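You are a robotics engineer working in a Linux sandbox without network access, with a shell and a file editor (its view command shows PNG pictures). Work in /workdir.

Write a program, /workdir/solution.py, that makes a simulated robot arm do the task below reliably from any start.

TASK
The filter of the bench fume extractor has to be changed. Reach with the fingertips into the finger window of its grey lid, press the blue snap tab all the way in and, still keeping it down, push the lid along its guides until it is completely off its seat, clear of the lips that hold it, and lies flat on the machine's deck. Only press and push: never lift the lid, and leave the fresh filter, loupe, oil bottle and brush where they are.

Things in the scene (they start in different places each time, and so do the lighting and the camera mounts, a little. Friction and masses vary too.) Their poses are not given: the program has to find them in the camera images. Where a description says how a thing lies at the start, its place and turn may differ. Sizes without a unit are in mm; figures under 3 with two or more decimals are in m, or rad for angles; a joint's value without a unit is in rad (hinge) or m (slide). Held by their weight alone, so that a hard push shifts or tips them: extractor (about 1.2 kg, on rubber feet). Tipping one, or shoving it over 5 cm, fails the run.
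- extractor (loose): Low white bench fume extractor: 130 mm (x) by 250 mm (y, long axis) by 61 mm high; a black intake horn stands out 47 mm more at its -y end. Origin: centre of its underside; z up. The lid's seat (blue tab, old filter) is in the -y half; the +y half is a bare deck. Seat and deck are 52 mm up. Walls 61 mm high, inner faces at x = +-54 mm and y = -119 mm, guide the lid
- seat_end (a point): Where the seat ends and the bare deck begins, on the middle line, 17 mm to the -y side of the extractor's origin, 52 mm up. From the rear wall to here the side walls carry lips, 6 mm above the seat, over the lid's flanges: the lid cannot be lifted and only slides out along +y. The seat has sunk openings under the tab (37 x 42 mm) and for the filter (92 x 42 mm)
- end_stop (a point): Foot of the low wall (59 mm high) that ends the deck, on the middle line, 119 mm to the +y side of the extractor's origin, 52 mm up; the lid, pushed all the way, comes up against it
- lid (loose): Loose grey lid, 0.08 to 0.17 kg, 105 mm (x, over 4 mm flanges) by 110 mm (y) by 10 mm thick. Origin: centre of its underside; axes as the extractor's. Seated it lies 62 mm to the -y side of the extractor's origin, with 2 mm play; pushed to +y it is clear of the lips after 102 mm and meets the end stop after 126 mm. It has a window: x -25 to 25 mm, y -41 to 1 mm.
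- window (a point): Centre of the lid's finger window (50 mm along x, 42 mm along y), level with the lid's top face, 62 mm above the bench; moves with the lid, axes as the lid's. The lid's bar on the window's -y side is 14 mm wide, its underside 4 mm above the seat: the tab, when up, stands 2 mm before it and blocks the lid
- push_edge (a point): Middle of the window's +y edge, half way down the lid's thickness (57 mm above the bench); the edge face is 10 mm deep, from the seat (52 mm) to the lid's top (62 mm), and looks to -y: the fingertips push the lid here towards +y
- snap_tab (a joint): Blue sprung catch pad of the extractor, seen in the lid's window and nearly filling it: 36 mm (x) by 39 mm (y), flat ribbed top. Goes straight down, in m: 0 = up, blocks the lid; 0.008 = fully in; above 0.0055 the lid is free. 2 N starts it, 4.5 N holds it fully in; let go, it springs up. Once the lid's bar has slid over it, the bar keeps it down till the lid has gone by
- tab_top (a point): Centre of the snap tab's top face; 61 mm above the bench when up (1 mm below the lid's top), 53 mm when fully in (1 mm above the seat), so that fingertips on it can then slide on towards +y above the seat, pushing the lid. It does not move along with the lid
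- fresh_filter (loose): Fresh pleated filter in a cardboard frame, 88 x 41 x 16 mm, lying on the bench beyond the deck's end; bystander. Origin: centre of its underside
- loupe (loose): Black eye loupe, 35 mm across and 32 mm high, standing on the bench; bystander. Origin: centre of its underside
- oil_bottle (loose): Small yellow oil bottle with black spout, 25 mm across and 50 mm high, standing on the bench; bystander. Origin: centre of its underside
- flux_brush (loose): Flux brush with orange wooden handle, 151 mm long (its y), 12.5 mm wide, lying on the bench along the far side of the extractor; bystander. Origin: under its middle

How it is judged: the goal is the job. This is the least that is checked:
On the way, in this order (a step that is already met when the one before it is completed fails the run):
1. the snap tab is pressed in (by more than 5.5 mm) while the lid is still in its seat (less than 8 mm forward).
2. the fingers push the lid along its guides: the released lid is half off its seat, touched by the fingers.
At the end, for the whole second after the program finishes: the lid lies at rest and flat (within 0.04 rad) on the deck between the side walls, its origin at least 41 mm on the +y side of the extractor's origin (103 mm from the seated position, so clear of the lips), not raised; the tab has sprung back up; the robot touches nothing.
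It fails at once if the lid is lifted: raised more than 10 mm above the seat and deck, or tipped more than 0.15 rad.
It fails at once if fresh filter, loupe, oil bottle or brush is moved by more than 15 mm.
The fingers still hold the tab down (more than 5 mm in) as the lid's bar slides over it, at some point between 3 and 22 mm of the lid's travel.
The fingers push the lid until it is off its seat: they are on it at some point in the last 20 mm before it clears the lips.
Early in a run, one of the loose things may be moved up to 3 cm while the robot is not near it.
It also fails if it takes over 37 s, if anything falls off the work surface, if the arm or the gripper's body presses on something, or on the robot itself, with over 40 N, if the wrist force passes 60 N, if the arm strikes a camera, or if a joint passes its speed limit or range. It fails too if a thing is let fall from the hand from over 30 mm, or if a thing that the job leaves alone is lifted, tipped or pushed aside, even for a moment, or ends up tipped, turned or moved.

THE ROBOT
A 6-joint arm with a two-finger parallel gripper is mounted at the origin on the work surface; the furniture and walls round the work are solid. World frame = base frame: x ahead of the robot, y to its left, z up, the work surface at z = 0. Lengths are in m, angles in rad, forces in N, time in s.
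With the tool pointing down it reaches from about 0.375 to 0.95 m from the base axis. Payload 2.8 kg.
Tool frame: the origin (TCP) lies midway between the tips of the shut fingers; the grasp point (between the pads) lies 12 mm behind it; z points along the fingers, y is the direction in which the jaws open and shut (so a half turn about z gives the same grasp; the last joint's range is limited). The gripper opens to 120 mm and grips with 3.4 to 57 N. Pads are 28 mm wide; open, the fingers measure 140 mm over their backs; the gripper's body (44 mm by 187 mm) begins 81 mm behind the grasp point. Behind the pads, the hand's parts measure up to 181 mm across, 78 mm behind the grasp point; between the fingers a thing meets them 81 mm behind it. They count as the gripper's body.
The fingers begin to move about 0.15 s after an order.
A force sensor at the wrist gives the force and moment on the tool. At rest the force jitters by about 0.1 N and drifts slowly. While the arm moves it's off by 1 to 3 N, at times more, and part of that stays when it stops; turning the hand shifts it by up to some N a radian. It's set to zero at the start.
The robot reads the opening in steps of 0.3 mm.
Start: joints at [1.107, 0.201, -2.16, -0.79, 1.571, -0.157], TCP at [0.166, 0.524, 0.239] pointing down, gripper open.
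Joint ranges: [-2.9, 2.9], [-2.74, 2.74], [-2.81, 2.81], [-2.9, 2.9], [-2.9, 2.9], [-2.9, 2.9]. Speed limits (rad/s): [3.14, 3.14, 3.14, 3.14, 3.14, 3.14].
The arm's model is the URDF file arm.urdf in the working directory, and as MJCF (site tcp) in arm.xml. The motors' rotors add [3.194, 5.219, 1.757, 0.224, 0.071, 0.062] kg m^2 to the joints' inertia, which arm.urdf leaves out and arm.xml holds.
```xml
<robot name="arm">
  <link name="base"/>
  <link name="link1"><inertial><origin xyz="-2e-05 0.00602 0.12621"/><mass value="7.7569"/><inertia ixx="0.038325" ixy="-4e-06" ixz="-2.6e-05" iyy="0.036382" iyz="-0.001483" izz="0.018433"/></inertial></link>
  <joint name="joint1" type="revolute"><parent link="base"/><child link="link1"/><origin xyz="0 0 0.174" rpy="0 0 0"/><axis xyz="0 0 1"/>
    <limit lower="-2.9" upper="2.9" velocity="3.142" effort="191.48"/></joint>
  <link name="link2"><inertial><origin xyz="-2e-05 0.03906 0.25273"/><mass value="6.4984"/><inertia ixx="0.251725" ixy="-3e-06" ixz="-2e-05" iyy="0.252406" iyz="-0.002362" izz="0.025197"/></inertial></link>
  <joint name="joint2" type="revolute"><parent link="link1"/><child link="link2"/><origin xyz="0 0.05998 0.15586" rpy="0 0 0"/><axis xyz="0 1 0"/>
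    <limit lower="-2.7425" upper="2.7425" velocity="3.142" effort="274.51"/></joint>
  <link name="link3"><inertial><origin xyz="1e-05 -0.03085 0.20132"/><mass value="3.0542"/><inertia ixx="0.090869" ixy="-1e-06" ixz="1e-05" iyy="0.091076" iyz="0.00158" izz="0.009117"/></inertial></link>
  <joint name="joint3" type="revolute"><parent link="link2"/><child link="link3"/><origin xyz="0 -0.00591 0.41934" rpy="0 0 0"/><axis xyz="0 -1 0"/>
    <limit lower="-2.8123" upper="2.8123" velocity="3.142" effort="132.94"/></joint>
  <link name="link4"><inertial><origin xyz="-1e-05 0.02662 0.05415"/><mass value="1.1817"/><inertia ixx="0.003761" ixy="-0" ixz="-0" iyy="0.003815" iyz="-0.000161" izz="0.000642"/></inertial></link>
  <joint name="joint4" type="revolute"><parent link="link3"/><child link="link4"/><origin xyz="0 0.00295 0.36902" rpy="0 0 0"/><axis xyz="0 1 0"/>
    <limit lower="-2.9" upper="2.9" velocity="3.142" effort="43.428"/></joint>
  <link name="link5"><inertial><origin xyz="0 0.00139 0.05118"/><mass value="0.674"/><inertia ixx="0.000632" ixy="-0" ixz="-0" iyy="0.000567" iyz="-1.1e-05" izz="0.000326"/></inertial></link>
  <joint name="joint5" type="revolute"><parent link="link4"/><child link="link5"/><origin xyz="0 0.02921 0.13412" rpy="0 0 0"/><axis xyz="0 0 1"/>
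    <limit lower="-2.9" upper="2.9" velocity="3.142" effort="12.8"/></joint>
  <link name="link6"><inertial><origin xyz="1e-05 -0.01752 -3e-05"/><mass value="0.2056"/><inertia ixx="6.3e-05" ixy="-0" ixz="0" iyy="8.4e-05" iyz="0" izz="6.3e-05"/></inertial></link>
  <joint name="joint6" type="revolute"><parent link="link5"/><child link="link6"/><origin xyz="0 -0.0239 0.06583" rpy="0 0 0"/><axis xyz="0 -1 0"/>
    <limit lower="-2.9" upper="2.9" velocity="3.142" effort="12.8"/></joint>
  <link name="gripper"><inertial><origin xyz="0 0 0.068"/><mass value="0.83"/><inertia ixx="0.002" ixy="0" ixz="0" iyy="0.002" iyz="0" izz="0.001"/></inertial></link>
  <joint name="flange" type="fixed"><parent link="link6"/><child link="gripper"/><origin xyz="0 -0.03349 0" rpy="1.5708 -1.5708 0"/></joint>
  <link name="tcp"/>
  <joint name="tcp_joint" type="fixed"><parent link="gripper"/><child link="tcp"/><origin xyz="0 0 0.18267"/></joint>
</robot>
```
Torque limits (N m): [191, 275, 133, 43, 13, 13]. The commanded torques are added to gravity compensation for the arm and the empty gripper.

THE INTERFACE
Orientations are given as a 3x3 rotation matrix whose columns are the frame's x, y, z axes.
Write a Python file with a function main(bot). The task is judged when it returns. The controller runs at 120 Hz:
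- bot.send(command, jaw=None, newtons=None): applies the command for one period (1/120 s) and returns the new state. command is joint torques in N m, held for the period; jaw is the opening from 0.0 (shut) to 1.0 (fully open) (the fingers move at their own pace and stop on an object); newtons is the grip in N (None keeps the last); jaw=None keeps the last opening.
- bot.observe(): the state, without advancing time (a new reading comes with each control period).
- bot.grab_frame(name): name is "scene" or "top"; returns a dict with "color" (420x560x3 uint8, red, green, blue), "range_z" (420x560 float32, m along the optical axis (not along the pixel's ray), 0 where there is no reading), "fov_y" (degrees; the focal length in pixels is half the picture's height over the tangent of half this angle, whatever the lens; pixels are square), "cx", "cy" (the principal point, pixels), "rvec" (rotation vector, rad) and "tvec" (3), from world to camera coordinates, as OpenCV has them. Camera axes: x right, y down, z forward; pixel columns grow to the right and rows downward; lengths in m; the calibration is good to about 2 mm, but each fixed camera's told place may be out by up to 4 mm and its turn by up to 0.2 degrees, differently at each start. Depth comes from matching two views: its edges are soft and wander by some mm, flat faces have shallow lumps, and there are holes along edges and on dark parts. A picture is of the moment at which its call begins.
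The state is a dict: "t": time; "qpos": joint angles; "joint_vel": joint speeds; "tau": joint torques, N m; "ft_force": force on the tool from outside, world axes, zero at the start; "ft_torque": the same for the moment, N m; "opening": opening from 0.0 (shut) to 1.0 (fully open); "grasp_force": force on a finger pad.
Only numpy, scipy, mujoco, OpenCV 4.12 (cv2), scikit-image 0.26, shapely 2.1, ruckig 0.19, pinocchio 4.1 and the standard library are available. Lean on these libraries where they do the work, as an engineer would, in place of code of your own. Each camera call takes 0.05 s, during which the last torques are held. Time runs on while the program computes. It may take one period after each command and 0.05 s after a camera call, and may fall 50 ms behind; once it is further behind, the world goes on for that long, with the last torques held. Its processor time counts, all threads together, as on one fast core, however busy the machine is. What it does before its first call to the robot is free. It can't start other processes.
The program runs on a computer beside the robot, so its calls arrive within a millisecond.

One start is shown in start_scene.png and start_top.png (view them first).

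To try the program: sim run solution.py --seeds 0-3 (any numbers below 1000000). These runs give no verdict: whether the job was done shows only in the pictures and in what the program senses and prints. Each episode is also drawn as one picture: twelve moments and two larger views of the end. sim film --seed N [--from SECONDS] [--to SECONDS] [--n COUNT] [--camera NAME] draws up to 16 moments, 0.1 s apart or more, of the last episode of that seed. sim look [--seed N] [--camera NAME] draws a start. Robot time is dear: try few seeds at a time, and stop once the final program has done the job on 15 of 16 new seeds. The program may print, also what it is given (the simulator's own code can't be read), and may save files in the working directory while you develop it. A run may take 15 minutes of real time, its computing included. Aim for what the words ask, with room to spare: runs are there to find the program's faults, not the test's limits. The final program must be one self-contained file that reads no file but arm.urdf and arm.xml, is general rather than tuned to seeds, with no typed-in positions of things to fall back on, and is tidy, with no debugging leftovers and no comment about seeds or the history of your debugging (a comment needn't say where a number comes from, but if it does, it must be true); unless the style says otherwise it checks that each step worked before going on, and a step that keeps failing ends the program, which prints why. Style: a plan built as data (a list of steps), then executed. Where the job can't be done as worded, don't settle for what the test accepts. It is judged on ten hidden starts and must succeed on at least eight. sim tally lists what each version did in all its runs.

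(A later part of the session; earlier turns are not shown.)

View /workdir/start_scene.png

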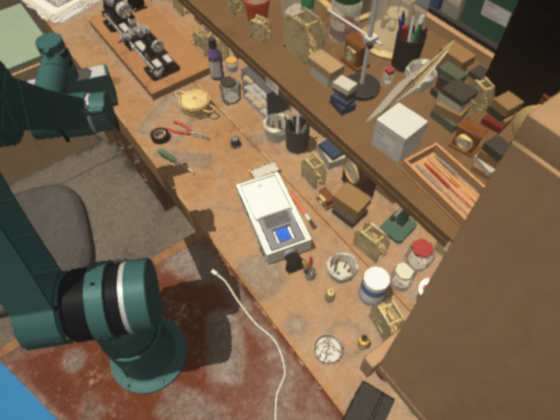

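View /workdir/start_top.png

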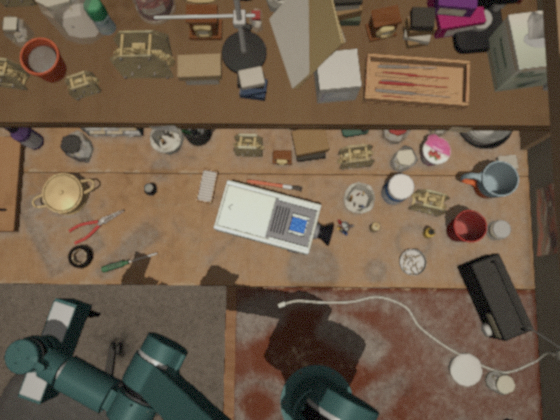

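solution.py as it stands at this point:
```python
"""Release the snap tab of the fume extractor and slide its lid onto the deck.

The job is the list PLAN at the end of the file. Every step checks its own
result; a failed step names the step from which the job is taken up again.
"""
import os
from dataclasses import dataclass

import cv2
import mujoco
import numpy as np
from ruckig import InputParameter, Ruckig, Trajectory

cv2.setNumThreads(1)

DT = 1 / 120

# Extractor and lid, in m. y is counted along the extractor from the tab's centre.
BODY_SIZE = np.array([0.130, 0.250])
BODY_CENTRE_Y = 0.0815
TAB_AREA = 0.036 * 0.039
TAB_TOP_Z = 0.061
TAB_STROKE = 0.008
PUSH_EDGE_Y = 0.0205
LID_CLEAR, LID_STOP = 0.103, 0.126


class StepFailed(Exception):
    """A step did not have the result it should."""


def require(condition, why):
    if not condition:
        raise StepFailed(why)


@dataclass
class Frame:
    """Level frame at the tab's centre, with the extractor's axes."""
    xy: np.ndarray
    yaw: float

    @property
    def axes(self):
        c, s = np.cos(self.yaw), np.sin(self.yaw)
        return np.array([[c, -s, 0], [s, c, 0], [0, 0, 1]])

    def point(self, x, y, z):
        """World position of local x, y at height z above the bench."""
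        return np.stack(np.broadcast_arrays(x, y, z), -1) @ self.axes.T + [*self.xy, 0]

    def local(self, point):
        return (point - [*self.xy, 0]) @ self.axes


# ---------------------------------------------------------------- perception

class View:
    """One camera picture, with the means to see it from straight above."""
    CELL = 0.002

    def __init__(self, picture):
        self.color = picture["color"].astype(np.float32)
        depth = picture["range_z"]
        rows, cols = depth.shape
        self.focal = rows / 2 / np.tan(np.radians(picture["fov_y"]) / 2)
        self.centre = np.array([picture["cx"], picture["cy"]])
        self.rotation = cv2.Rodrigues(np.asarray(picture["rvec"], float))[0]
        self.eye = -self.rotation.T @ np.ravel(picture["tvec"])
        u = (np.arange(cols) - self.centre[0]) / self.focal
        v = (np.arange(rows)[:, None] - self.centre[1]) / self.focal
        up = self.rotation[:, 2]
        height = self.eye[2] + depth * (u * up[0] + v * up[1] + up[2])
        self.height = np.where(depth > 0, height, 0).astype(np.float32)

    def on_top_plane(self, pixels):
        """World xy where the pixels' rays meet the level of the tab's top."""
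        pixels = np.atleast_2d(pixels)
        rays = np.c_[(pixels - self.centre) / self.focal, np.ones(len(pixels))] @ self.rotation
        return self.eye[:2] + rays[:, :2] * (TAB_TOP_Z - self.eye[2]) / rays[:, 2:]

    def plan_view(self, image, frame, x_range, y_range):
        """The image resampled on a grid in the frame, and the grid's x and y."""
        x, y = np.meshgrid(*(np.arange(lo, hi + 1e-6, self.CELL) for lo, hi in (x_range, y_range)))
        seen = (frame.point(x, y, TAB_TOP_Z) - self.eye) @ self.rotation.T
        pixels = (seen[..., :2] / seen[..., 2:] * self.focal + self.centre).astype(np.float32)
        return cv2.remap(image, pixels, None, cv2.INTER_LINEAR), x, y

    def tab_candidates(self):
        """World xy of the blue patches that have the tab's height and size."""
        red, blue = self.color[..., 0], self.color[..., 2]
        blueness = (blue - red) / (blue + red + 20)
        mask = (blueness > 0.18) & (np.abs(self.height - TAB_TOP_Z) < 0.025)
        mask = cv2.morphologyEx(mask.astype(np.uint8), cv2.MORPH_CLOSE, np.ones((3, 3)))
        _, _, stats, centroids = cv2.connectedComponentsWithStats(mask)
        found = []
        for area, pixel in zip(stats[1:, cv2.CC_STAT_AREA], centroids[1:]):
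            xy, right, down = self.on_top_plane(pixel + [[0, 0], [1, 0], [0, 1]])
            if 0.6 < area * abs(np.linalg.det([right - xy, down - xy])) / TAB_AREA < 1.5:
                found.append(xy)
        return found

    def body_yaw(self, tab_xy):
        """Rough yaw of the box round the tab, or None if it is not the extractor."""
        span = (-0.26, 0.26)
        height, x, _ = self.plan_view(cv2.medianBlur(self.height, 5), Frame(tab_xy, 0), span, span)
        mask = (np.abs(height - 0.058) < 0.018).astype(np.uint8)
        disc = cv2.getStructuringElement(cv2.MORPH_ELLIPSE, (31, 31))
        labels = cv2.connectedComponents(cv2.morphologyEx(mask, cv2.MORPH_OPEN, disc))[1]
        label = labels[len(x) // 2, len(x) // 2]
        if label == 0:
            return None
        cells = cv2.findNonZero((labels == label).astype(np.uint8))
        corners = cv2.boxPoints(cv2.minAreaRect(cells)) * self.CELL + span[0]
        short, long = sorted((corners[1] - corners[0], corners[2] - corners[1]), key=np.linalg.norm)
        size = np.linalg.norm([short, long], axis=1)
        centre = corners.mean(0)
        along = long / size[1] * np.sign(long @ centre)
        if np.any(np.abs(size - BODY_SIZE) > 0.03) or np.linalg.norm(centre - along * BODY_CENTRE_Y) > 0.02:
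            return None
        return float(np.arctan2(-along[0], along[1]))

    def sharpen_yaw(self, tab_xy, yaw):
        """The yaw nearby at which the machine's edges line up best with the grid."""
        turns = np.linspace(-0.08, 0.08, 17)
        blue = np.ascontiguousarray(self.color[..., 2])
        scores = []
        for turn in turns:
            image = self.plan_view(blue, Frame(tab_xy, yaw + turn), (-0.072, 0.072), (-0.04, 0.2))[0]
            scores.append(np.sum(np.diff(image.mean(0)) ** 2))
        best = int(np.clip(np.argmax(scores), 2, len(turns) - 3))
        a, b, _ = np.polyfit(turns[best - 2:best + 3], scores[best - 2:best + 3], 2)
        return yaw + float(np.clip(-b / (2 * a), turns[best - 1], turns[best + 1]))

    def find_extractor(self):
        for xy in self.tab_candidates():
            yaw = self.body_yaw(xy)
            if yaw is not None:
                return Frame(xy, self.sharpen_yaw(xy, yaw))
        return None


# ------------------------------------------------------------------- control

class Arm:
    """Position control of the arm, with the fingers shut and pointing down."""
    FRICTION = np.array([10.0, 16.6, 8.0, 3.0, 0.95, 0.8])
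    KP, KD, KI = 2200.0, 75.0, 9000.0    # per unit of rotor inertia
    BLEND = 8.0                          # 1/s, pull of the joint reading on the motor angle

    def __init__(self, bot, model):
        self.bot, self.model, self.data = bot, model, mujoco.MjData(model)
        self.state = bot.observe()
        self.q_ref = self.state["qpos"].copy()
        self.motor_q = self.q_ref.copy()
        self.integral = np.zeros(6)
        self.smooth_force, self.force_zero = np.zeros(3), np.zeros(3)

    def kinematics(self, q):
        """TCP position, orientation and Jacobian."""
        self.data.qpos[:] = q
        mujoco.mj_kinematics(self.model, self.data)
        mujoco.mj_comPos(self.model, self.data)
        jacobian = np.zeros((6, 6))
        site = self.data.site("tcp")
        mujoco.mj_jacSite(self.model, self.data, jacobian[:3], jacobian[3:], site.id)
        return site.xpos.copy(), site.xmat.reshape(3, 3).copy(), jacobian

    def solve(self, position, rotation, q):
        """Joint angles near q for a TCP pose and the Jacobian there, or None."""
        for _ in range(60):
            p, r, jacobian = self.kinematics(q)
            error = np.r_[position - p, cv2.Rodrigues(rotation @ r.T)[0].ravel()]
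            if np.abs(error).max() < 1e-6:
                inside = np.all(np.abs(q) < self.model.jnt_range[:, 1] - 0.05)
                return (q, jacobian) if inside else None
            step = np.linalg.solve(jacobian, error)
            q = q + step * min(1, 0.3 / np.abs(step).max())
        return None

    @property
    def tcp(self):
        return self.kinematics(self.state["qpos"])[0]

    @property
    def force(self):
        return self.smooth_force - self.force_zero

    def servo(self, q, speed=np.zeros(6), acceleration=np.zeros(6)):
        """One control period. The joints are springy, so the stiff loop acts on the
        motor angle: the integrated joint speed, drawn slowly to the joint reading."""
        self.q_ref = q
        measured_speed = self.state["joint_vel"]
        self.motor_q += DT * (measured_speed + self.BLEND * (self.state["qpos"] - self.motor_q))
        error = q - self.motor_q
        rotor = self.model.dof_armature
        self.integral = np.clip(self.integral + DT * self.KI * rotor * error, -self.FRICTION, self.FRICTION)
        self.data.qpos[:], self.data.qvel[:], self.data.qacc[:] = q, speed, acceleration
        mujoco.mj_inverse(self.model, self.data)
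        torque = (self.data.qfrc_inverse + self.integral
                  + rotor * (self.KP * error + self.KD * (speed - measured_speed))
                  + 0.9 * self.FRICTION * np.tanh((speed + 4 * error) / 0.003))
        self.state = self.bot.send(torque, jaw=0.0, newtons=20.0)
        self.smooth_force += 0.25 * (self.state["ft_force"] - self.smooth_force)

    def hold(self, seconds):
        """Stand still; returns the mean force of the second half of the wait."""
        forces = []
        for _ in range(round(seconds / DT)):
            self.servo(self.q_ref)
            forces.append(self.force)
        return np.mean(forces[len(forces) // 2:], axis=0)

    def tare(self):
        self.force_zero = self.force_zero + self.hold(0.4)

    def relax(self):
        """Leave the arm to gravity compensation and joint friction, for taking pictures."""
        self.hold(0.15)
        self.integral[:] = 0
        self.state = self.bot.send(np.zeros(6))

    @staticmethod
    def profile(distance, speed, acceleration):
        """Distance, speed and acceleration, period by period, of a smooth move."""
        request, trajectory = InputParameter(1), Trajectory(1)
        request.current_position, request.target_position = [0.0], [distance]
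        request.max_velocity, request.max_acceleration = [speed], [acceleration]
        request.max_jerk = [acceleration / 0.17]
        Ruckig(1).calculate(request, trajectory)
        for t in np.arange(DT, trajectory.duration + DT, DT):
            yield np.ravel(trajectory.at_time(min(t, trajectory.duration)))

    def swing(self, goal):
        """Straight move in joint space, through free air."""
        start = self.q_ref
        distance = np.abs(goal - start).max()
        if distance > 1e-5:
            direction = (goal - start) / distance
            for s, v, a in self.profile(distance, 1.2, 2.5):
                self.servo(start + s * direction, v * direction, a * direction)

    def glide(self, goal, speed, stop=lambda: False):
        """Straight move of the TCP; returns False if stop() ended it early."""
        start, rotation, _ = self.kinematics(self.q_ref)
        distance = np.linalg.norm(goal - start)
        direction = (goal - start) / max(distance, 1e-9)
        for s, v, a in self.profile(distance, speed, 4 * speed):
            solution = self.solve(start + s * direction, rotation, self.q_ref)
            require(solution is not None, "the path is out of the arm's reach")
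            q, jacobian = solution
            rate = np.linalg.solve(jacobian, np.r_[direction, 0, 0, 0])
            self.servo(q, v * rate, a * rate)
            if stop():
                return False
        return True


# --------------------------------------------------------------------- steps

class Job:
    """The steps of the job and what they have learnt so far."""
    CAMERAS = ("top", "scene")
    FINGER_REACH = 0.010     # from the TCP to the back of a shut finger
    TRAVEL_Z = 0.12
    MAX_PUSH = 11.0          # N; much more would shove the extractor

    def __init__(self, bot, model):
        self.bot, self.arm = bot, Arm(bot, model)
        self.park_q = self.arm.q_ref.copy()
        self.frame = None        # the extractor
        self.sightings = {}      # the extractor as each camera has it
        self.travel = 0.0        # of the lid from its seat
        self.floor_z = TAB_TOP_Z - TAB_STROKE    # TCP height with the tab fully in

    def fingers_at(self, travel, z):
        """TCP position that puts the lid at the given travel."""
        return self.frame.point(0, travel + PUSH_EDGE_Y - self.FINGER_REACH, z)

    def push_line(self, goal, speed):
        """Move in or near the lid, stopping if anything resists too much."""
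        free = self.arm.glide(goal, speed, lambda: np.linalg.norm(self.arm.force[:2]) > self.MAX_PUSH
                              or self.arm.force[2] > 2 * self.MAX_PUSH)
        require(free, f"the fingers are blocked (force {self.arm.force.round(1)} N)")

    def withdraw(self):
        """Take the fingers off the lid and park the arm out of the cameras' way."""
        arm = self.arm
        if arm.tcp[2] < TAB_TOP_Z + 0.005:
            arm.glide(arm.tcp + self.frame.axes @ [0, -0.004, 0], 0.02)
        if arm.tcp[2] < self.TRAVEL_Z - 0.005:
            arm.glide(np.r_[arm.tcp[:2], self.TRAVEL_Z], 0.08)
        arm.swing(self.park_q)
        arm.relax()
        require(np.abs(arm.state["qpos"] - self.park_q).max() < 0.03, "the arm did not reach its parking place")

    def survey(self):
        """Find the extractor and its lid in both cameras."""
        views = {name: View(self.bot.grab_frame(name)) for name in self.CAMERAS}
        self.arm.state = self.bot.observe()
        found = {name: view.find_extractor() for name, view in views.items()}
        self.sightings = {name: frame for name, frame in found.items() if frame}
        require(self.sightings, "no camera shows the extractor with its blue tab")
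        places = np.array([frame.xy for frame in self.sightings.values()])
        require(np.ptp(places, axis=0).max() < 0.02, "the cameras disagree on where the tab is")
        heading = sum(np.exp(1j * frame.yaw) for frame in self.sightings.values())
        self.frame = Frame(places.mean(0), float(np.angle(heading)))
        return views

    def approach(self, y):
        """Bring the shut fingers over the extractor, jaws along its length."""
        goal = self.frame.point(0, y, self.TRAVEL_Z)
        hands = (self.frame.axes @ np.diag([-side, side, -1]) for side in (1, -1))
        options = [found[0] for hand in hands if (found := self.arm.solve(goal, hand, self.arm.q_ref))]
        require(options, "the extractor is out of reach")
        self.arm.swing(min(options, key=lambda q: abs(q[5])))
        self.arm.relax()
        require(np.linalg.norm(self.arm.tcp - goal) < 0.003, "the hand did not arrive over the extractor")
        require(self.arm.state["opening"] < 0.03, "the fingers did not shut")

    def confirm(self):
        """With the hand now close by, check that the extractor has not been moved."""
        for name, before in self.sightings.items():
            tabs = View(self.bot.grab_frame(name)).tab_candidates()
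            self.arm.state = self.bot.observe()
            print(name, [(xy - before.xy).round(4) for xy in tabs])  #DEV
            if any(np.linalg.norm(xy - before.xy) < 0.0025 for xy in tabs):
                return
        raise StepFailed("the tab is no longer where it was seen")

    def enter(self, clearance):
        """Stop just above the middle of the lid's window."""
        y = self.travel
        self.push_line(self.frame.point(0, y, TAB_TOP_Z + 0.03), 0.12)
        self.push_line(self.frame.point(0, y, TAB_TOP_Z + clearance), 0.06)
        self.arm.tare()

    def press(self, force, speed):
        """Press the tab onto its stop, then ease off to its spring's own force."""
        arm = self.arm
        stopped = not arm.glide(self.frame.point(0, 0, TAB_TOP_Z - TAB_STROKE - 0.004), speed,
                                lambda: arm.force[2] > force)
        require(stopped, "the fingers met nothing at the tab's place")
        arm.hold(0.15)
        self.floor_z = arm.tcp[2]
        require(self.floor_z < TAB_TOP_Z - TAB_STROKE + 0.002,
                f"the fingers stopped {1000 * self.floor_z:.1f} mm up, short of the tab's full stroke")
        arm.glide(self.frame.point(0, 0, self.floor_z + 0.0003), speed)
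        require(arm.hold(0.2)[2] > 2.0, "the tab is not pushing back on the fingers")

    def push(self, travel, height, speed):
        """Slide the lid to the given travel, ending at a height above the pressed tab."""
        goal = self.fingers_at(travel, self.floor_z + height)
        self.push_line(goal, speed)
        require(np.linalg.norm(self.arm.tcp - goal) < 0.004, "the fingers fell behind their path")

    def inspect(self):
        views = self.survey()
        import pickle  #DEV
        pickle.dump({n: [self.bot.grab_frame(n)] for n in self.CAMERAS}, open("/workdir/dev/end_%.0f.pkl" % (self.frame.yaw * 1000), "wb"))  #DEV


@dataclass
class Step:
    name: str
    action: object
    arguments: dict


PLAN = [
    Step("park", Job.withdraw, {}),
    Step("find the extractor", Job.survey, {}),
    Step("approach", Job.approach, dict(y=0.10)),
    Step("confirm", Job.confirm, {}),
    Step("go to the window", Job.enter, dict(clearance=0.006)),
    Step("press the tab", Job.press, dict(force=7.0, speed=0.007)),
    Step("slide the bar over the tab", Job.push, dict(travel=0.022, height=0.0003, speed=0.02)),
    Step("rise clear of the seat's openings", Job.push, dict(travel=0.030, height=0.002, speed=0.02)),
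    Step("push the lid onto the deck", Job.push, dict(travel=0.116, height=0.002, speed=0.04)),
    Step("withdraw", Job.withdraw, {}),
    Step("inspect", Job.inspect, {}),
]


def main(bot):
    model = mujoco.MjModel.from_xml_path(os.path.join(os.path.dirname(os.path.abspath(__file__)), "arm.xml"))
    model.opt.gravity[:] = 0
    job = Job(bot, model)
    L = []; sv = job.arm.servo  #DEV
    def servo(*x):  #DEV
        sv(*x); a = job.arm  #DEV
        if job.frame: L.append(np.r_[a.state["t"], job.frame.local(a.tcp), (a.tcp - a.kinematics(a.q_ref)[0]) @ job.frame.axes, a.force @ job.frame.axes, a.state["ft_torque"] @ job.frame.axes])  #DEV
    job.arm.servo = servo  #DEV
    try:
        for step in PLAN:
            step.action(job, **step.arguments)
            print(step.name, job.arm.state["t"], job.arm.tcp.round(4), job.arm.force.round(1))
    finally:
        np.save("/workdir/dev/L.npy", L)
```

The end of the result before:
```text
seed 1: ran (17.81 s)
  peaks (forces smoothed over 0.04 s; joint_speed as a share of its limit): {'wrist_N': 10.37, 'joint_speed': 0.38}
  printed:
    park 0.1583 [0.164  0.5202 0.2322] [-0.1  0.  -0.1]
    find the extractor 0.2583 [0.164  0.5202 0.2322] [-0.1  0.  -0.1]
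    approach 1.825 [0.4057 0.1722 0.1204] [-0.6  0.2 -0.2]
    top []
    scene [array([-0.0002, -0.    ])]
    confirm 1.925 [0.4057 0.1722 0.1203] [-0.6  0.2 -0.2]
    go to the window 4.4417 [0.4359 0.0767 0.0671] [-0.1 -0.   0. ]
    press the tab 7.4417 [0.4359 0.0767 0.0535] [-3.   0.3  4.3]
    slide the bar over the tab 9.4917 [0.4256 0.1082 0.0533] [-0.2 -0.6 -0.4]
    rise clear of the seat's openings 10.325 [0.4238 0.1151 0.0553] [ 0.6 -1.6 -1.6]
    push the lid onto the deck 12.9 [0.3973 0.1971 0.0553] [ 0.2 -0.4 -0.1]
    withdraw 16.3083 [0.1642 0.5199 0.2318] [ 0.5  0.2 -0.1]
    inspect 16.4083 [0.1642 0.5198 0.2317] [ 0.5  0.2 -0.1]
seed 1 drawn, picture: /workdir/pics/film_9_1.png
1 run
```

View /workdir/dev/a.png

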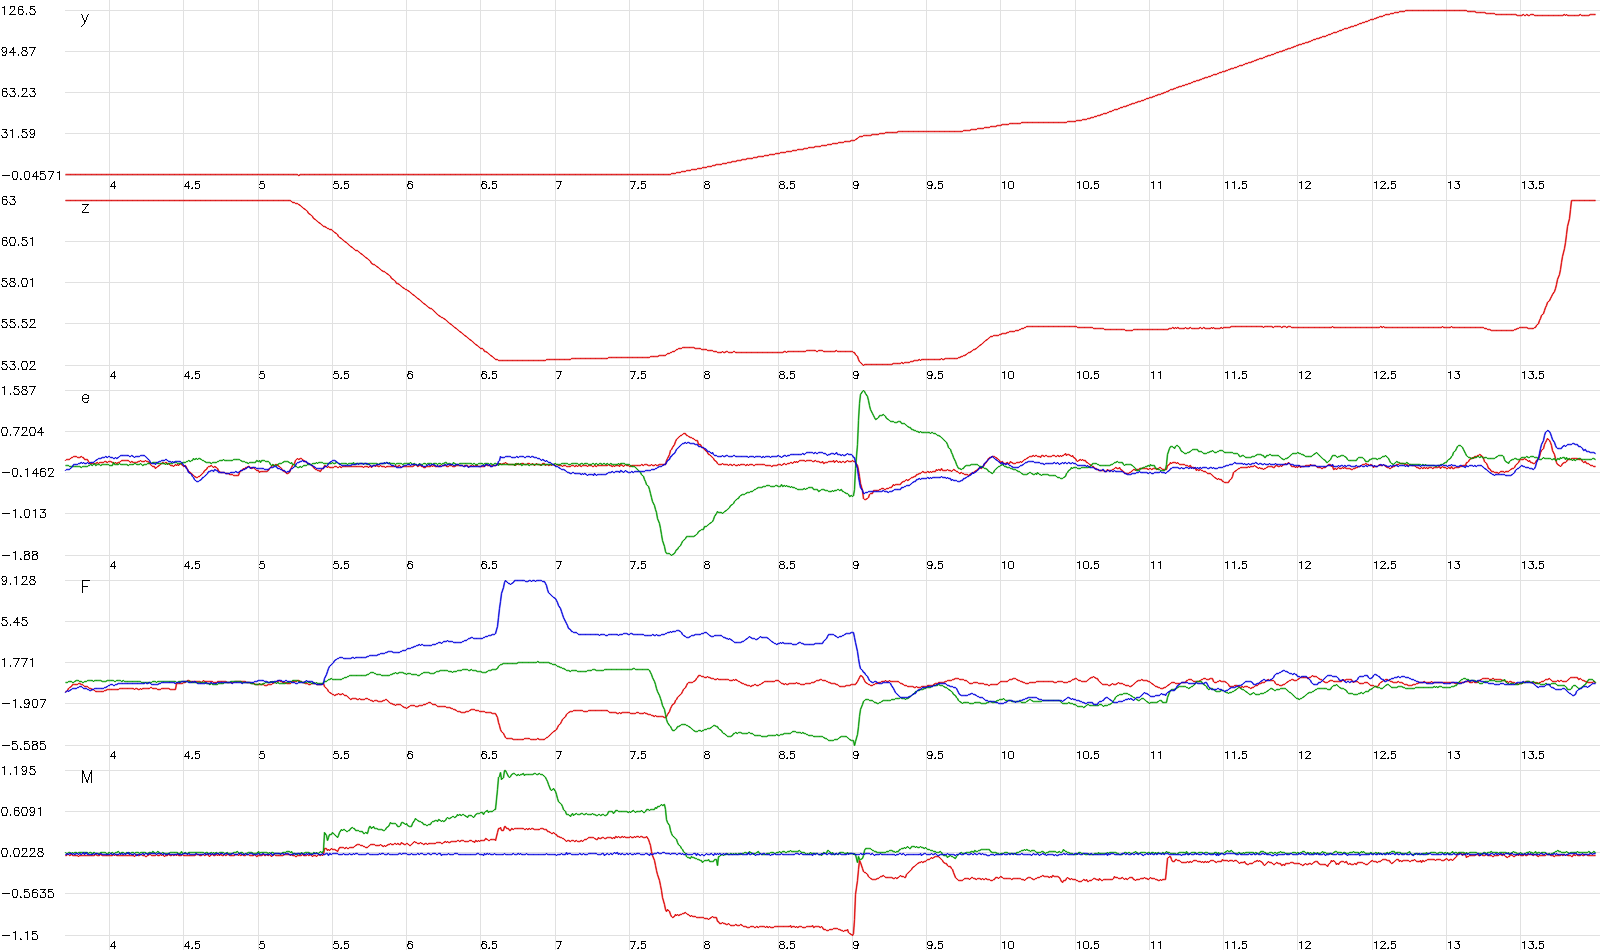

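```bash
cd /workdir; cat > dev/e.py <<'E'
import sys;sys.path[:0]=['dev','.']
import solution as S,pickle,glob,numpy as np,cv2
rows=[]
for p in sys.argv[1:]:
    fr=pickle.load(open(p,'rb'));r=[]
    for n in fr:
        v=S.View(fr[n][0]);F=v.find_extractor();v.CELL=.0005
        if F is None: print(p,n,'none');r+=[np.zeros((321,561,3),'u1')]*2;continue
        im=v.plan_view(v.color,F,(-.08,.08),(-.06,.22))[0][...,::-1].astype('u1').transpose(1,0,2)
        h=v.plan_view(v.height,F,(-.08,.08),(-.06,.22))[0].T
        r+=[im,cv2.applyColorMap(np.clip((h-.04)/.03*255,0,255).astype('u1'),cv2.COLORMAP_TURBO)]
    rows.append(np.hstack(r))
cv2.imwrite('dev/b.png',np.vstack(rows))
E
python dev/e.py dev/fr_1799219689345.pkl dev/end_*
```

View /workdir/pics/film_9_1.png

View /workdir/dev/b.png

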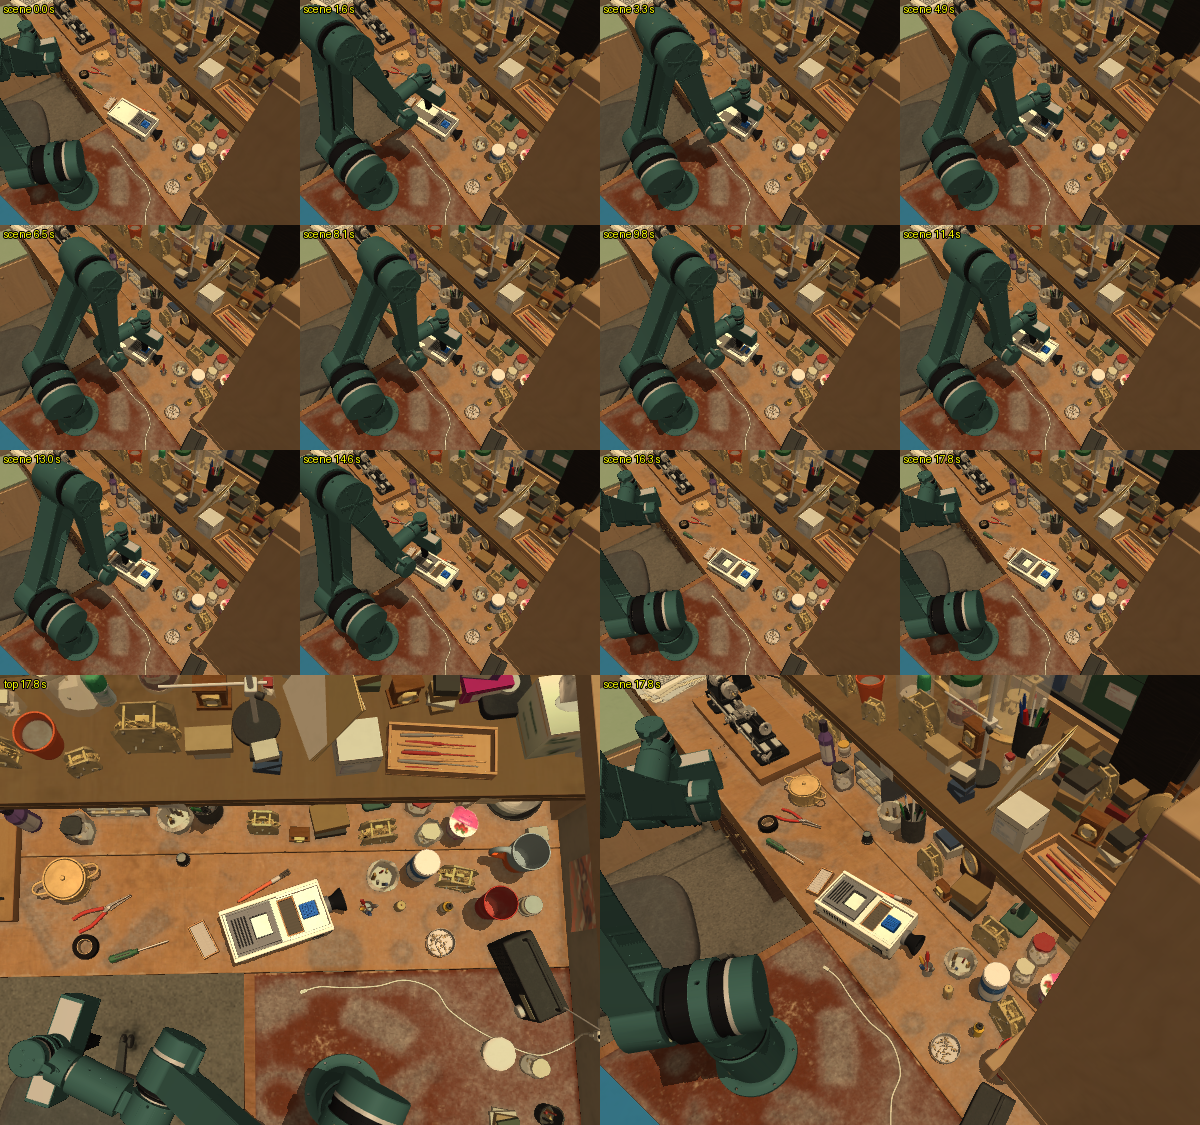

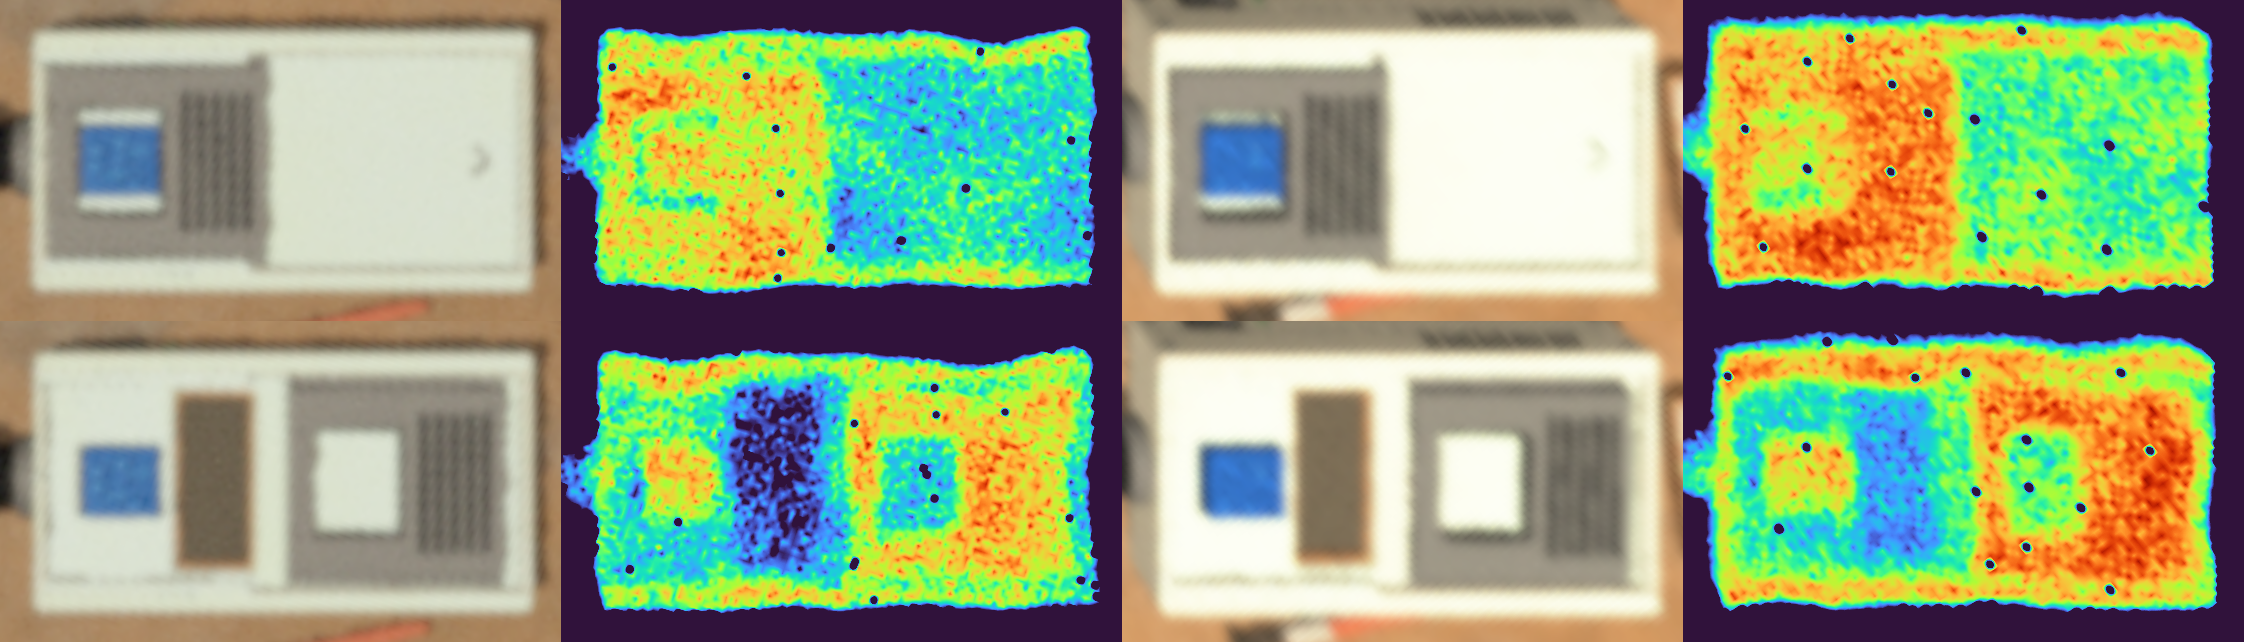

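```bash
cd /workdir; python - <<'E'
s=open('solution.py').read()
s=s[:s.index('# --------------------------------------------------------------------- steps')]
s=s.replace('''The job is the list PLAN at the end of the file. Every step checks its own
result; a failed step names the step from which the job is taken up again.
"""
import os
from dataclasses import dataclass
''','''The job is the list PLAN near the end of the file. Every step checks its own
result. After a failure its recovery steps are run and it is tried again; a
step that keeps failing ends the program, which prints why.
"""
from dataclasses import dataclass, field
from typing import Callable
''')
s=s.replace('''PUSH_EDGE_Y = 0.0205
LID_CLEAR, LID_STOP = 0.103, 0.126
''','''LID_Y = (-0.0355, 0.0745)       # seated
WINDOW_Y = (-0.0215, 0.0205)    # seated
WINDOW_HALF_WIDTH = 0.025
LID_CLEAR, LID_STOP = 0.103, 0.126    # travel from the seat
''')
s=s.replace('''def require(''','''class GiveUp(Exception):
    """A step kept failing."""


def require(''')
s=s.replace('''        blue = np.ascontiguousarray(self.color[..., 2])
''','').replace("self.plan_view(blue, Frame","self.plan_view(self.blue, Frame")
s=s.replace('''        self.color = picture["color"].astype(np.float32)
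''','''        self.red, _, self.blue = cv2.split(picture["color"].astype(np.float32))
''').replace('''        red, blue = self.color[..., 0], self.color[..., 2]
        blueness = (blue - red) / (blue + red + 20)
''','''        blueness = (self.blue - self.red) / (self.blue + self.red + 20)
''')
s=s.replace('''    def find_extractor(self):
''','''    def find_extractor(self):
        """The extractor's frame, or None if it is not in sight."""
''')
s=s.replace('''                return Frame(xy, self.sharpen_yaw(xy, yaw))
        return None
''','''                return Frame(xy, self.sharpen_yaw(xy, yaw))
        return None

    def lid_travel(self, frame):
        """How far the lid is from its seat: best match of a dark plate with a light window."""
        margin, first = 0.004, -0.010
        image, x, y = self.plan_view(self.blue, frame, (-0.044, 0.044),
                                     (LID_Y[0] - margin + first, LID_Y[1] + margin + LID_STOP + 0.010))
        y = y - first
        window = (np.abs(x) < WINDOW_HALF_WIDTH) & (y > WINDOW_Y[0]) & (y < WINDOW_Y[1])
        light = window | (y < LID_Y[0] - 1e-6) | (y > LID_Y[1] + 1e-6)
        pattern = light[y[:, 0] < LID_Y[1] + margin + 1e-6].astype(np.float32)
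        match = cv2.matchTemplate(image, pattern, cv2.TM_CCOEFF_NORMED).ravel()
        return first + self.CELL * int(np.argmax(match))

    def level(self, frame, half_width, y_range):
        """Median height of a patch on the extractor's middle line."""
        return float(np.median(self.plan_view(self.height, frame, (-half_width, half_width), y_range)[0]))

    def tab_rise(self, frame):
        """Height of the tab over the bare seat on either side of it."""
        sides = [Frame(frame.point(x, 0, 0)[:2], frame.yaw) for x in (-0.034, 0.034)]
        seat = np.mean([self.level(side, 0.006, (-0.016, 0.016)) for side in sides])
        return self.level(frame, 0.010, (-0.010, 0.010)) - seat
''')
s+='''# --------------------------------------------------------------------- steps

class Job:
    """The steps of the job and what they have learnt so far."""
    CAMERAS = ("top", "scene")
    FINGER_REACH = 0.011    # from the TCP to the back of a shut finger
    TRAVEL_Z = 0.12
    MAX_FORCE = 11.0        # N, sideways or upwards, while moving in or near the lid

    def __init__(self, bot, model):
        self.bot, self.arm = bot, Arm(bot, model)
        self.park_q = self.arm.q_ref.copy()
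        self.frame = None       # the extractor
        self.sightings = {}     # the extractor as each camera has it
        self.travel = 0.0       # of the lid from its seat
        self.floor_z = TAB_TOP_Z - TAB_STROKE    # TCP height with the tab fully in

    def look(self, camera):
        view = View(self.bot.grab_frame(camera))
        self.arm.state = self.bot.observe()
        return view

    def guarded_move(self, goal, speed):
        """Straight move that fails if anything resists too much."""
        arm = self.arm
        arrived = arm.glide(goal, speed, lambda: max(np.hypot(*arm.force[:2]), arm.force[2]) > self.MAX_FORCE)
        require(arrived, f"the fingers are blocked (force {arm.force.round(1)} N)")
        require(np.linalg.norm(arm.tcp - goal) < 0.004, "the fingers fell behind their path")

    def back_off(self):
        """Take the fingers off the window's edge."""
        self.arm.glide(self.arm.tcp + self.frame.axes @ [0, -0.005, 0], 0.03)

    def park(self):
        """Take the hand out of the window and the arm out of the cameras' way."""
        arm = self.arm
        if arm.tcp[2] < TAB_TOP_Z - 0.002:
            self.back_off()
        if arm.tcp[2] < self.TRAVEL_Z - 0.005:
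            arm.glide(np.r_[arm.tcp[:2], self.TRAVEL_Z], 0.08)
        arm.swing(self.park_q)
        arm.relax()
        require(np.abs(arm.state["qpos"] - self.park_q).max() < 0.03, "the arm did not reach its parking place")

    def survey(self):
        """Measure the extractor's pose and the lid's travel; returns the views that show them."""
        views = {camera: self.look(camera) for camera in self.CAMERAS}
        self.sightings = {camera: frame for camera, view in views.items() if (frame := view.find_extractor())}
        require(self.sightings, "no camera shows the extractor with its blue tab")
        places = np.array([frame.xy for frame in self.sightings.values()])
        require(np.ptp(places, axis=0).max() < 0.02, "the cameras disagree on where the tab is")
        heading = sum(np.exp(1j * frame.yaw) for frame in self.sightings.values())
        self.frame = Frame(places.mean(0), float(np.angle(heading)))
        seen = [(views[camera], frame) for camera, frame in self.sightings.items()]
        self.travel = np.mean([view.lid_travel(frame) for view, frame in seen])
        return seen

    def find(self):
        """Find the extractor, with its lid still seated."""
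        self.survey()
        require(abs(self.travel) < 0.008, f"the lid is {1000 * self.travel:.0f} mm from its seat")
        self.travel = 0.0

    def approach(self, y):
        """Bring the shut fingers over the extractor, jaws along its length."""
        arm, goal = self.arm, self.frame.point(0, y, self.TRAVEL_Z)
        hands = (self.frame.axes @ np.diag([-side, side, -1]) for side in (1, -1))
        options = [found[0] for hand in hands if (found := arm.solve(goal, hand, arm.q_ref))]
        require(options, "the extractor is out of reach")
        arm.swing(min(options, key=lambda q: abs(q[5])))
        arm.tare()
        arm.relax()
        require(np.linalg.norm(arm.tcp - goal) < 0.003, "the hand did not arrive over the extractor")
        require(arm.state["opening"] < 0.03, "the fingers did not shut")

    def confirm(self):
        """With the hand now close by, check that the extractor has not been moved."""
        still_there = any(np.linalg.norm(xy - before.xy) < 0.0025
                          for camera, before in self.sightings.items()
                          for xy in self.look(camera).tab_candidates())
        require(still_there, "the tab is no longer where it was seen")

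    def hover(self, clearance):
        """Stop just above the middle of the lid's window."""
        self.guarded_move(self.frame.point(0, self.travel, TAB_TOP_Z + 0.03), 0.12)
        self.guarded_move(self.frame.point(0, self.travel, TAB_TOP_Z + clearance), 0.06)
        self.arm.tare()

    def press(self, force, ease, speed):
        """Press the tab onto its stop, then ease off so as to slide without jamming."""
        arm, xy = self.arm, self.arm.tcp[:2]
        bottom = TAB_TOP_Z - TAB_STROKE
        met_nothing = arm.glide(np.r_[xy, bottom - 0.004], speed, lambda: arm.force[2] > force)
        require(not met_nothing, "the fingers met no stop at the tab's place")
        arm.hold(0.15)
        z = arm.tcp[2]
        require(z < bottom + 0.002, f"the fingers stopped {1000 * (z - bottom):.1f} mm short of the tab's stroke")
        self.floor_z = z
        arm.glide(np.r_[xy, z + ease], speed)
        require(arm.hold(0.2)[2] > 2.0, "the tab is not pushing back on the fingers")

    def lower(self, height, speed):
        """Go down into the window of a lid that has already left the tab."""
        self.guarded_move(self.frame.point(0, self.travel, self.floor_z + height), speed)

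    def push(self, travel, height, speed):
        """Slide the lid to the given travel, ending at a height above the pressed tab."""
        y = travel + WINDOW_Y[1] - self.FINGER_REACH
        self.guarded_move(self.frame.point(0, y, self.floor_z + height), speed)
        self.travel = travel

    def inspect(self, margin):
        """Check that the lid lies on the deck, clear of the lips, and that the tab is up."""
        seen = self.survey()
        grille = (WINDOW_Y[1] + self.travel + 0.006, LID_Y[1] + self.travel - 0.006)
        lid_z = np.mean([view.level(frame, 0.04, grille) - view.level(frame, 0.01, (-0.01, 0.01))
                         for view, frame in seen])
        tab_rise = np.mean([view.tab_rise(frame) for view, frame in seen])
        require(self.travel > LID_CLEAR + margin, f"the lid has only gone {1000 * self.travel:.0f} mm")
        require(tab_rise > 0.005, "the tab has not sprung back up")
        require(lid_z < 0.006, "the lid is not lying on the deck")
        print(f"lid {1000 * self.travel:.0f} mm from its seat, tab {1000 * tab_rise:.0f} mm above the seat")


# ---------------------------------------------------------------------- plan

@dataclass
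class Step:
    name: str
    action: Callable
    arguments: dict = field(default_factory=dict)
    recovery: tuple = ()    # steps to run before this one is tried again


ATTEMPTS = 3
TAB_PRESS = dict(force=7.0, ease=0.0003, speed=0.007)
PUSH_HEIGHT = 0.002    # above the pressed tab, to pass over the seat's openings

PARK = Step("park the arm", Job.park)
BACK_OFF = Step("back off", Job.back_off)
FIND = Step("find the extractor", Job.find, recovery=(PARK,))
APPROACH = Step("bring the hand over the deck", Job.approach, dict(y=0.10))
CONFIRM = Step("confirm the tab's place", Job.confirm, recovery=(PARK, FIND, APPROACH))
HOVER = Step("go to the window", Job.hover, dict(clearance=0.006))
PRESS = Step("press the tab", Job.press, TAB_PRESS, recovery=(PARK, FIND, APPROACH, CONFIRM, HOVER))
UNLATCH = Step("slide the lid's bar over the pressed tab", Job.push,
               dict(travel=0.022, height=TAB_PRESS["ease"], speed=0.02),
               recovery=(BACK_OFF, Step("press the tab again", Job.press, TAB_PRESS)))
LEAVE_TAB = Step("push on past the tab", Job.push,
                 dict(travel=0.030, height=PUSH_HEIGHT, speed=0.02), recovery=(BACK_OFF,))
PUSH_OFF = Step("push the lid onto the deck", Job.push,
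                dict(travel=(LID_CLEAR + LID_STOP) / 2, height=PUSH_HEIGHT, speed=0.04), recovery=(BACK_OFF,))
REENTER = Step("go back into the window", Job.lower, dict(height=PUSH_HEIGHT, speed=0.015))
INSPECT = Step("inspect the result", Job.inspect, dict(margin=0.003),
               recovery=(APPROACH, HOVER, REENTER, PUSH_OFF, PARK))

PLAN = [PARK, FIND, APPROACH, CONFIRM, HOVER, PRESS, UNLATCH, LEAVE_TAB, PUSH_OFF, PARK, INSPECT]


def execute(job, steps):
    for step in steps:
        for attempt in range(1, ATTEMPTS + 1):
            try:
                step.action(job, **step.arguments)
                break
            except StepFailed as failure:
                if attempt == ATTEMPTS:
                    raise GiveUp(f"'{step.name}' failed {ATTEMPTS} times: {failure}") from None
                print(f"'{step.name}' failed, trying again: {failure}")
            execute(job, step.recovery)


def main(bot):
    model = mujoco.MjModel.from_xml_path("arm.xml")
    model.opt.gravity[:] = 0    # the robot compensates gravity itself
    job = Job(bot, model)
    try:
        execute(job, PLAN)
        print("done")
    except GiveUp as reason:
        print(f"giving up: {reason}")
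        job.park()
'''
open('solution.py','w').write(s)
E
cat > dev/t2.py <<'E'
import sys;sys.path[:0]=['dev','.']
import solution as S,pickle,glob,numpy as np
for p in sorted(glob.glob('dev/fr_*')+glob.glob('dev/end_*')):
    fr=pickle.load(open(p,'rb'));o=p
    for n in fr:
        v=S.View(fr[n][0]);F=v.find_extractor();t=v.lid_travel(F)
        o+=" | %.0f rise %.1f lid %.1f"%(t*1e3,v.tab_rise(F)*1e3,1e3*(v.level(F,.04,(.0265+t,.0685+t))-v.level(F,.01,(-.01,.01))))
    print(o)
E
python dev/t2.py
cat > dev/tail.py <<'E'

_main=main
def main(bot):
    import os,pickle
    L=[];sv=Arm.servo;J=[];ini=Job.__init__;sur=Job.survey;lk=Job.look;fr={};Fs=[]
    def init(s,*a): ini(s,*a);J.append(s)
    def servo(a,*x):
        sv(a,*x);job=J[0]
        if job.frame: L.append(np.r_[a.state["t"], job.frame.local(a.tcp), (a.tcp - a.kinematics(a.q_ref)[0]) @ job.frame.axes, a.force @ job.frame.axes, a.state["ft_torque"] @ job.frame.axes])
    def survey(s):
        r=sur(s);Fs.append(s.frame)
        print(" t=%.1f"%s.arm.state['t'],[(np.round(f.xy*1e3,1).tolist(),round(f.yaw,3),round(v.lid_travel(f)*1e3)) for v,f in r]);return r
    Job.__init__=init;Arm.servo=servo;Job.survey=survey
    _main(bot)
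    L=np.array(L);np.save("/workdir/dev/L_%d.npy"%(Fs[0].yaw*1000),L)
    on=L[(L[:,3]<.0555)&(L[:,9]>2.5)&(L[:,2]>.003)&(L[:,2]<.04)]
    low=L[L[:,3]<.062]
    if len(on): print(" floor %.2f  z on tab %.2f..%.2f left tab at y=%.1f  Fmax lat %.1f z %.1f"%(J[0].floor_z*1e3,on[:,3].min()*1e3,on[:,3].max()*1e3,on[:,2].max()*1e3,np.hypot(low[:,7],low[:,8]).max(),low[:,9].max()), "zmin %.2f"%(low[:,3].min()*1e3))
E
cat solution.py dev/tail.py > dev/logged.py; sim run dev/logged.py --seeds 2-7
```

```text
dev/end_311.pkl | 120 rise 8.1 lid 1.0 | 120 rise 7.6 lid 5.8
dev/fr_1799219689187.pkl | -2 rise -0.5 lid 1.1 | -2 rise 0.7 lid -0.7
dev/fr_1799219689313.pkl | -2 rise 1.7 lid -1.3 | -2 rise 0.4 lid -0.4
dev/fr_1799219689345.pkl | 0 rise 0.1 lid -1.4 | 0 rise -3.9 lid 5.4
dev/fr_1799219690458.pkl | -2 rise -0.4 lid 1.0 | -2 rise -0.9 lid 3.5
dev/fr_1799219693680.pkl | -2 rise 0.1 lid 0.5 | -2 rise 1.2 lid -1.4
dev/fr_1799219693749.pkl | -2 rise -0.2 lid 0.8 | -2 rise -0.8 lid 0.5
seed 2: ran (18.0 s)
  peaks (forces smoothed over 0.04 s; joint_speed as a share of its limit): {'wrist_N': 16.13, 'joint_speed': 0.38}
  printed:
     t=0.3 [([459.2, 51.2], -0.333, -2), ([454.4, 54.7], -0.331, -2)]
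    'slide the lid's bar over the pressed tab' failed, trying again: the fingers are blocked (force [-6.2 -9.3  9.5] N)
    'slide the lid's bar over the pressed tab' failed, trying again: the fingers are blocked (force [-6.1 -5.5 11.2] N)
    giving up: 'slide the lid's bar over the pressed tab' failed 3 times: the fingers are blocked (force [-4.  -5.9 11.2] N)
     floor 53.31  z on tab 53.43..53.97 left tab at y=3.4  Fmax lat 11.8 z 12.8 zmin 53.28
seed 3: ran (17.97 s)
  peaks (forces smoothed over 0.04 s; joint_speed as a share of its limit): {'wrist_N': 10.3, 'joint_speed': 0.38}
  printed:
     t=0.3 [([496.2, 110.2], 0.037, -2), ([495.2, 110.7], 0.035, -2)]
     t=16.7 [([496.3, 109.0], 0.038, 110), ([495.6, 108.7], 0.038, 110)]
    lid 110 mm from its seat, tab 10 mm above the seat
    done
     floor 53.30  z on tab 53.55..54.00 left tab at y=32.1  Fmax lat 5.3 z 9.2 zmin 52.96
seed 4: ran (17.37 s)
  peaks (forces smoothed over 0.04 s; joint_speed as a share of its limit): {'wrist_N': 14.7, 'joint_speed': 0.38}
  printed:
     t=0.3 [([461.9, 143.2], -0.343, -2), ([462.5, 142.7], -0.337, -2)]
    'slide the lid's bar over the pressed tab' failed, trying again: the fingers are blocked (force [-7.5 -6.5 11. ] N)
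    'slide the lid's bar over the pressed tab' failed, trying again: the fingers are blocked (force [-4.4 -3.1 11.3] N)
    giving up: 'slide the lid's bar over the pressed tab' failed 3 times: the fingers are blocked (force [-2.9 -2.1 11. ] N)
seed 5: ran (17.71 s)
  peaks (forces smoothed over 0.04 s; joint_speed as a share of its limit): {'wrist_N': 14.84, 'joint_speed': 0.38}
  printed:
     t=0.3 [([470.6, 119.8], -0.189, -2), ([471.9, 119.7], -0.183, -2)]
    'slide the lid's bar over the pressed tab' failed, trying again: the fingers are blocked (force [-6.3 -9.3  9.8] N)
    'slide the lid's bar over the pressed tab' failed, trying again: the fingers are blocked (force [-4.7 -5.4 11. ] N)
    giving up: 'slide the lid's bar over the pressed tab' failed 3 times: the fingers are blocked (force [-3.  -3.9 11.2] N)
     floor 53.29  z on tab 53.59..53.79 left tab at y=3.0  Fmax lat 11.6 z 12.3 zmin 53.25
seed 6: ran (18.23 s)
  peaks (forces smoothed over 0.04 s; joint_speed as a share of its limit): {'wrist_N': 8.67, 'joint_speed': 0.38}
  printed:
     t=0.3 [([425.7, 27.4], -0.118, -2), ([426.1, 30.2], -0.118, -2)]
     t=16.9 [([425.7, 27.0], -0.118, 114), ([425.8, 28.0], -0.118, 114)]
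    lid 114 mm from its seat, tab 9 mm above the seat
    done
     floor 53.33  z on tab 53.38..53.66 left tab at y=29.7  Fmax lat 5.2 z 8.9 zmin 52.99
seed 7: ran (18.05 s)
  peaks (forces smoothed over 0.04 s; joint_speed as a share of its limit): {'wrist_N': 10.0, 'joint_speed': 0.38}
  printed:
     t=0.3 [([455.8, 87.7], -0.23, 0), ([451.3, 87.4], -0.235, -2)]
     t=16.8 [([455.6, 87.3], -0.23, 114), ([450.7, 85.0], -0.235, 112)]
    lid 113 mm from its seat, tab 9 mm above the seat
    done
     floor 53.32  z on tab 53.44..53.84 left tab at y=29.2  Fmax lat 6.2 z 9.4 zmin 53.29
seed 2 drawn, picture: /workdir/pics/film_15_2.png
seed 3 drawn, picture: /workdir/pics/film_15_3.png
seed 4 drawn, picture: /workdir/pics/film_15_4.png
seed 5 drawn, picture: /workdir/pics/film_15_5.png
seed 6 drawn, picture: /workdir/pics/film_15_6.png
seed 7 drawn, picture: /workdir/pics/film_15_7.png
6 run
```

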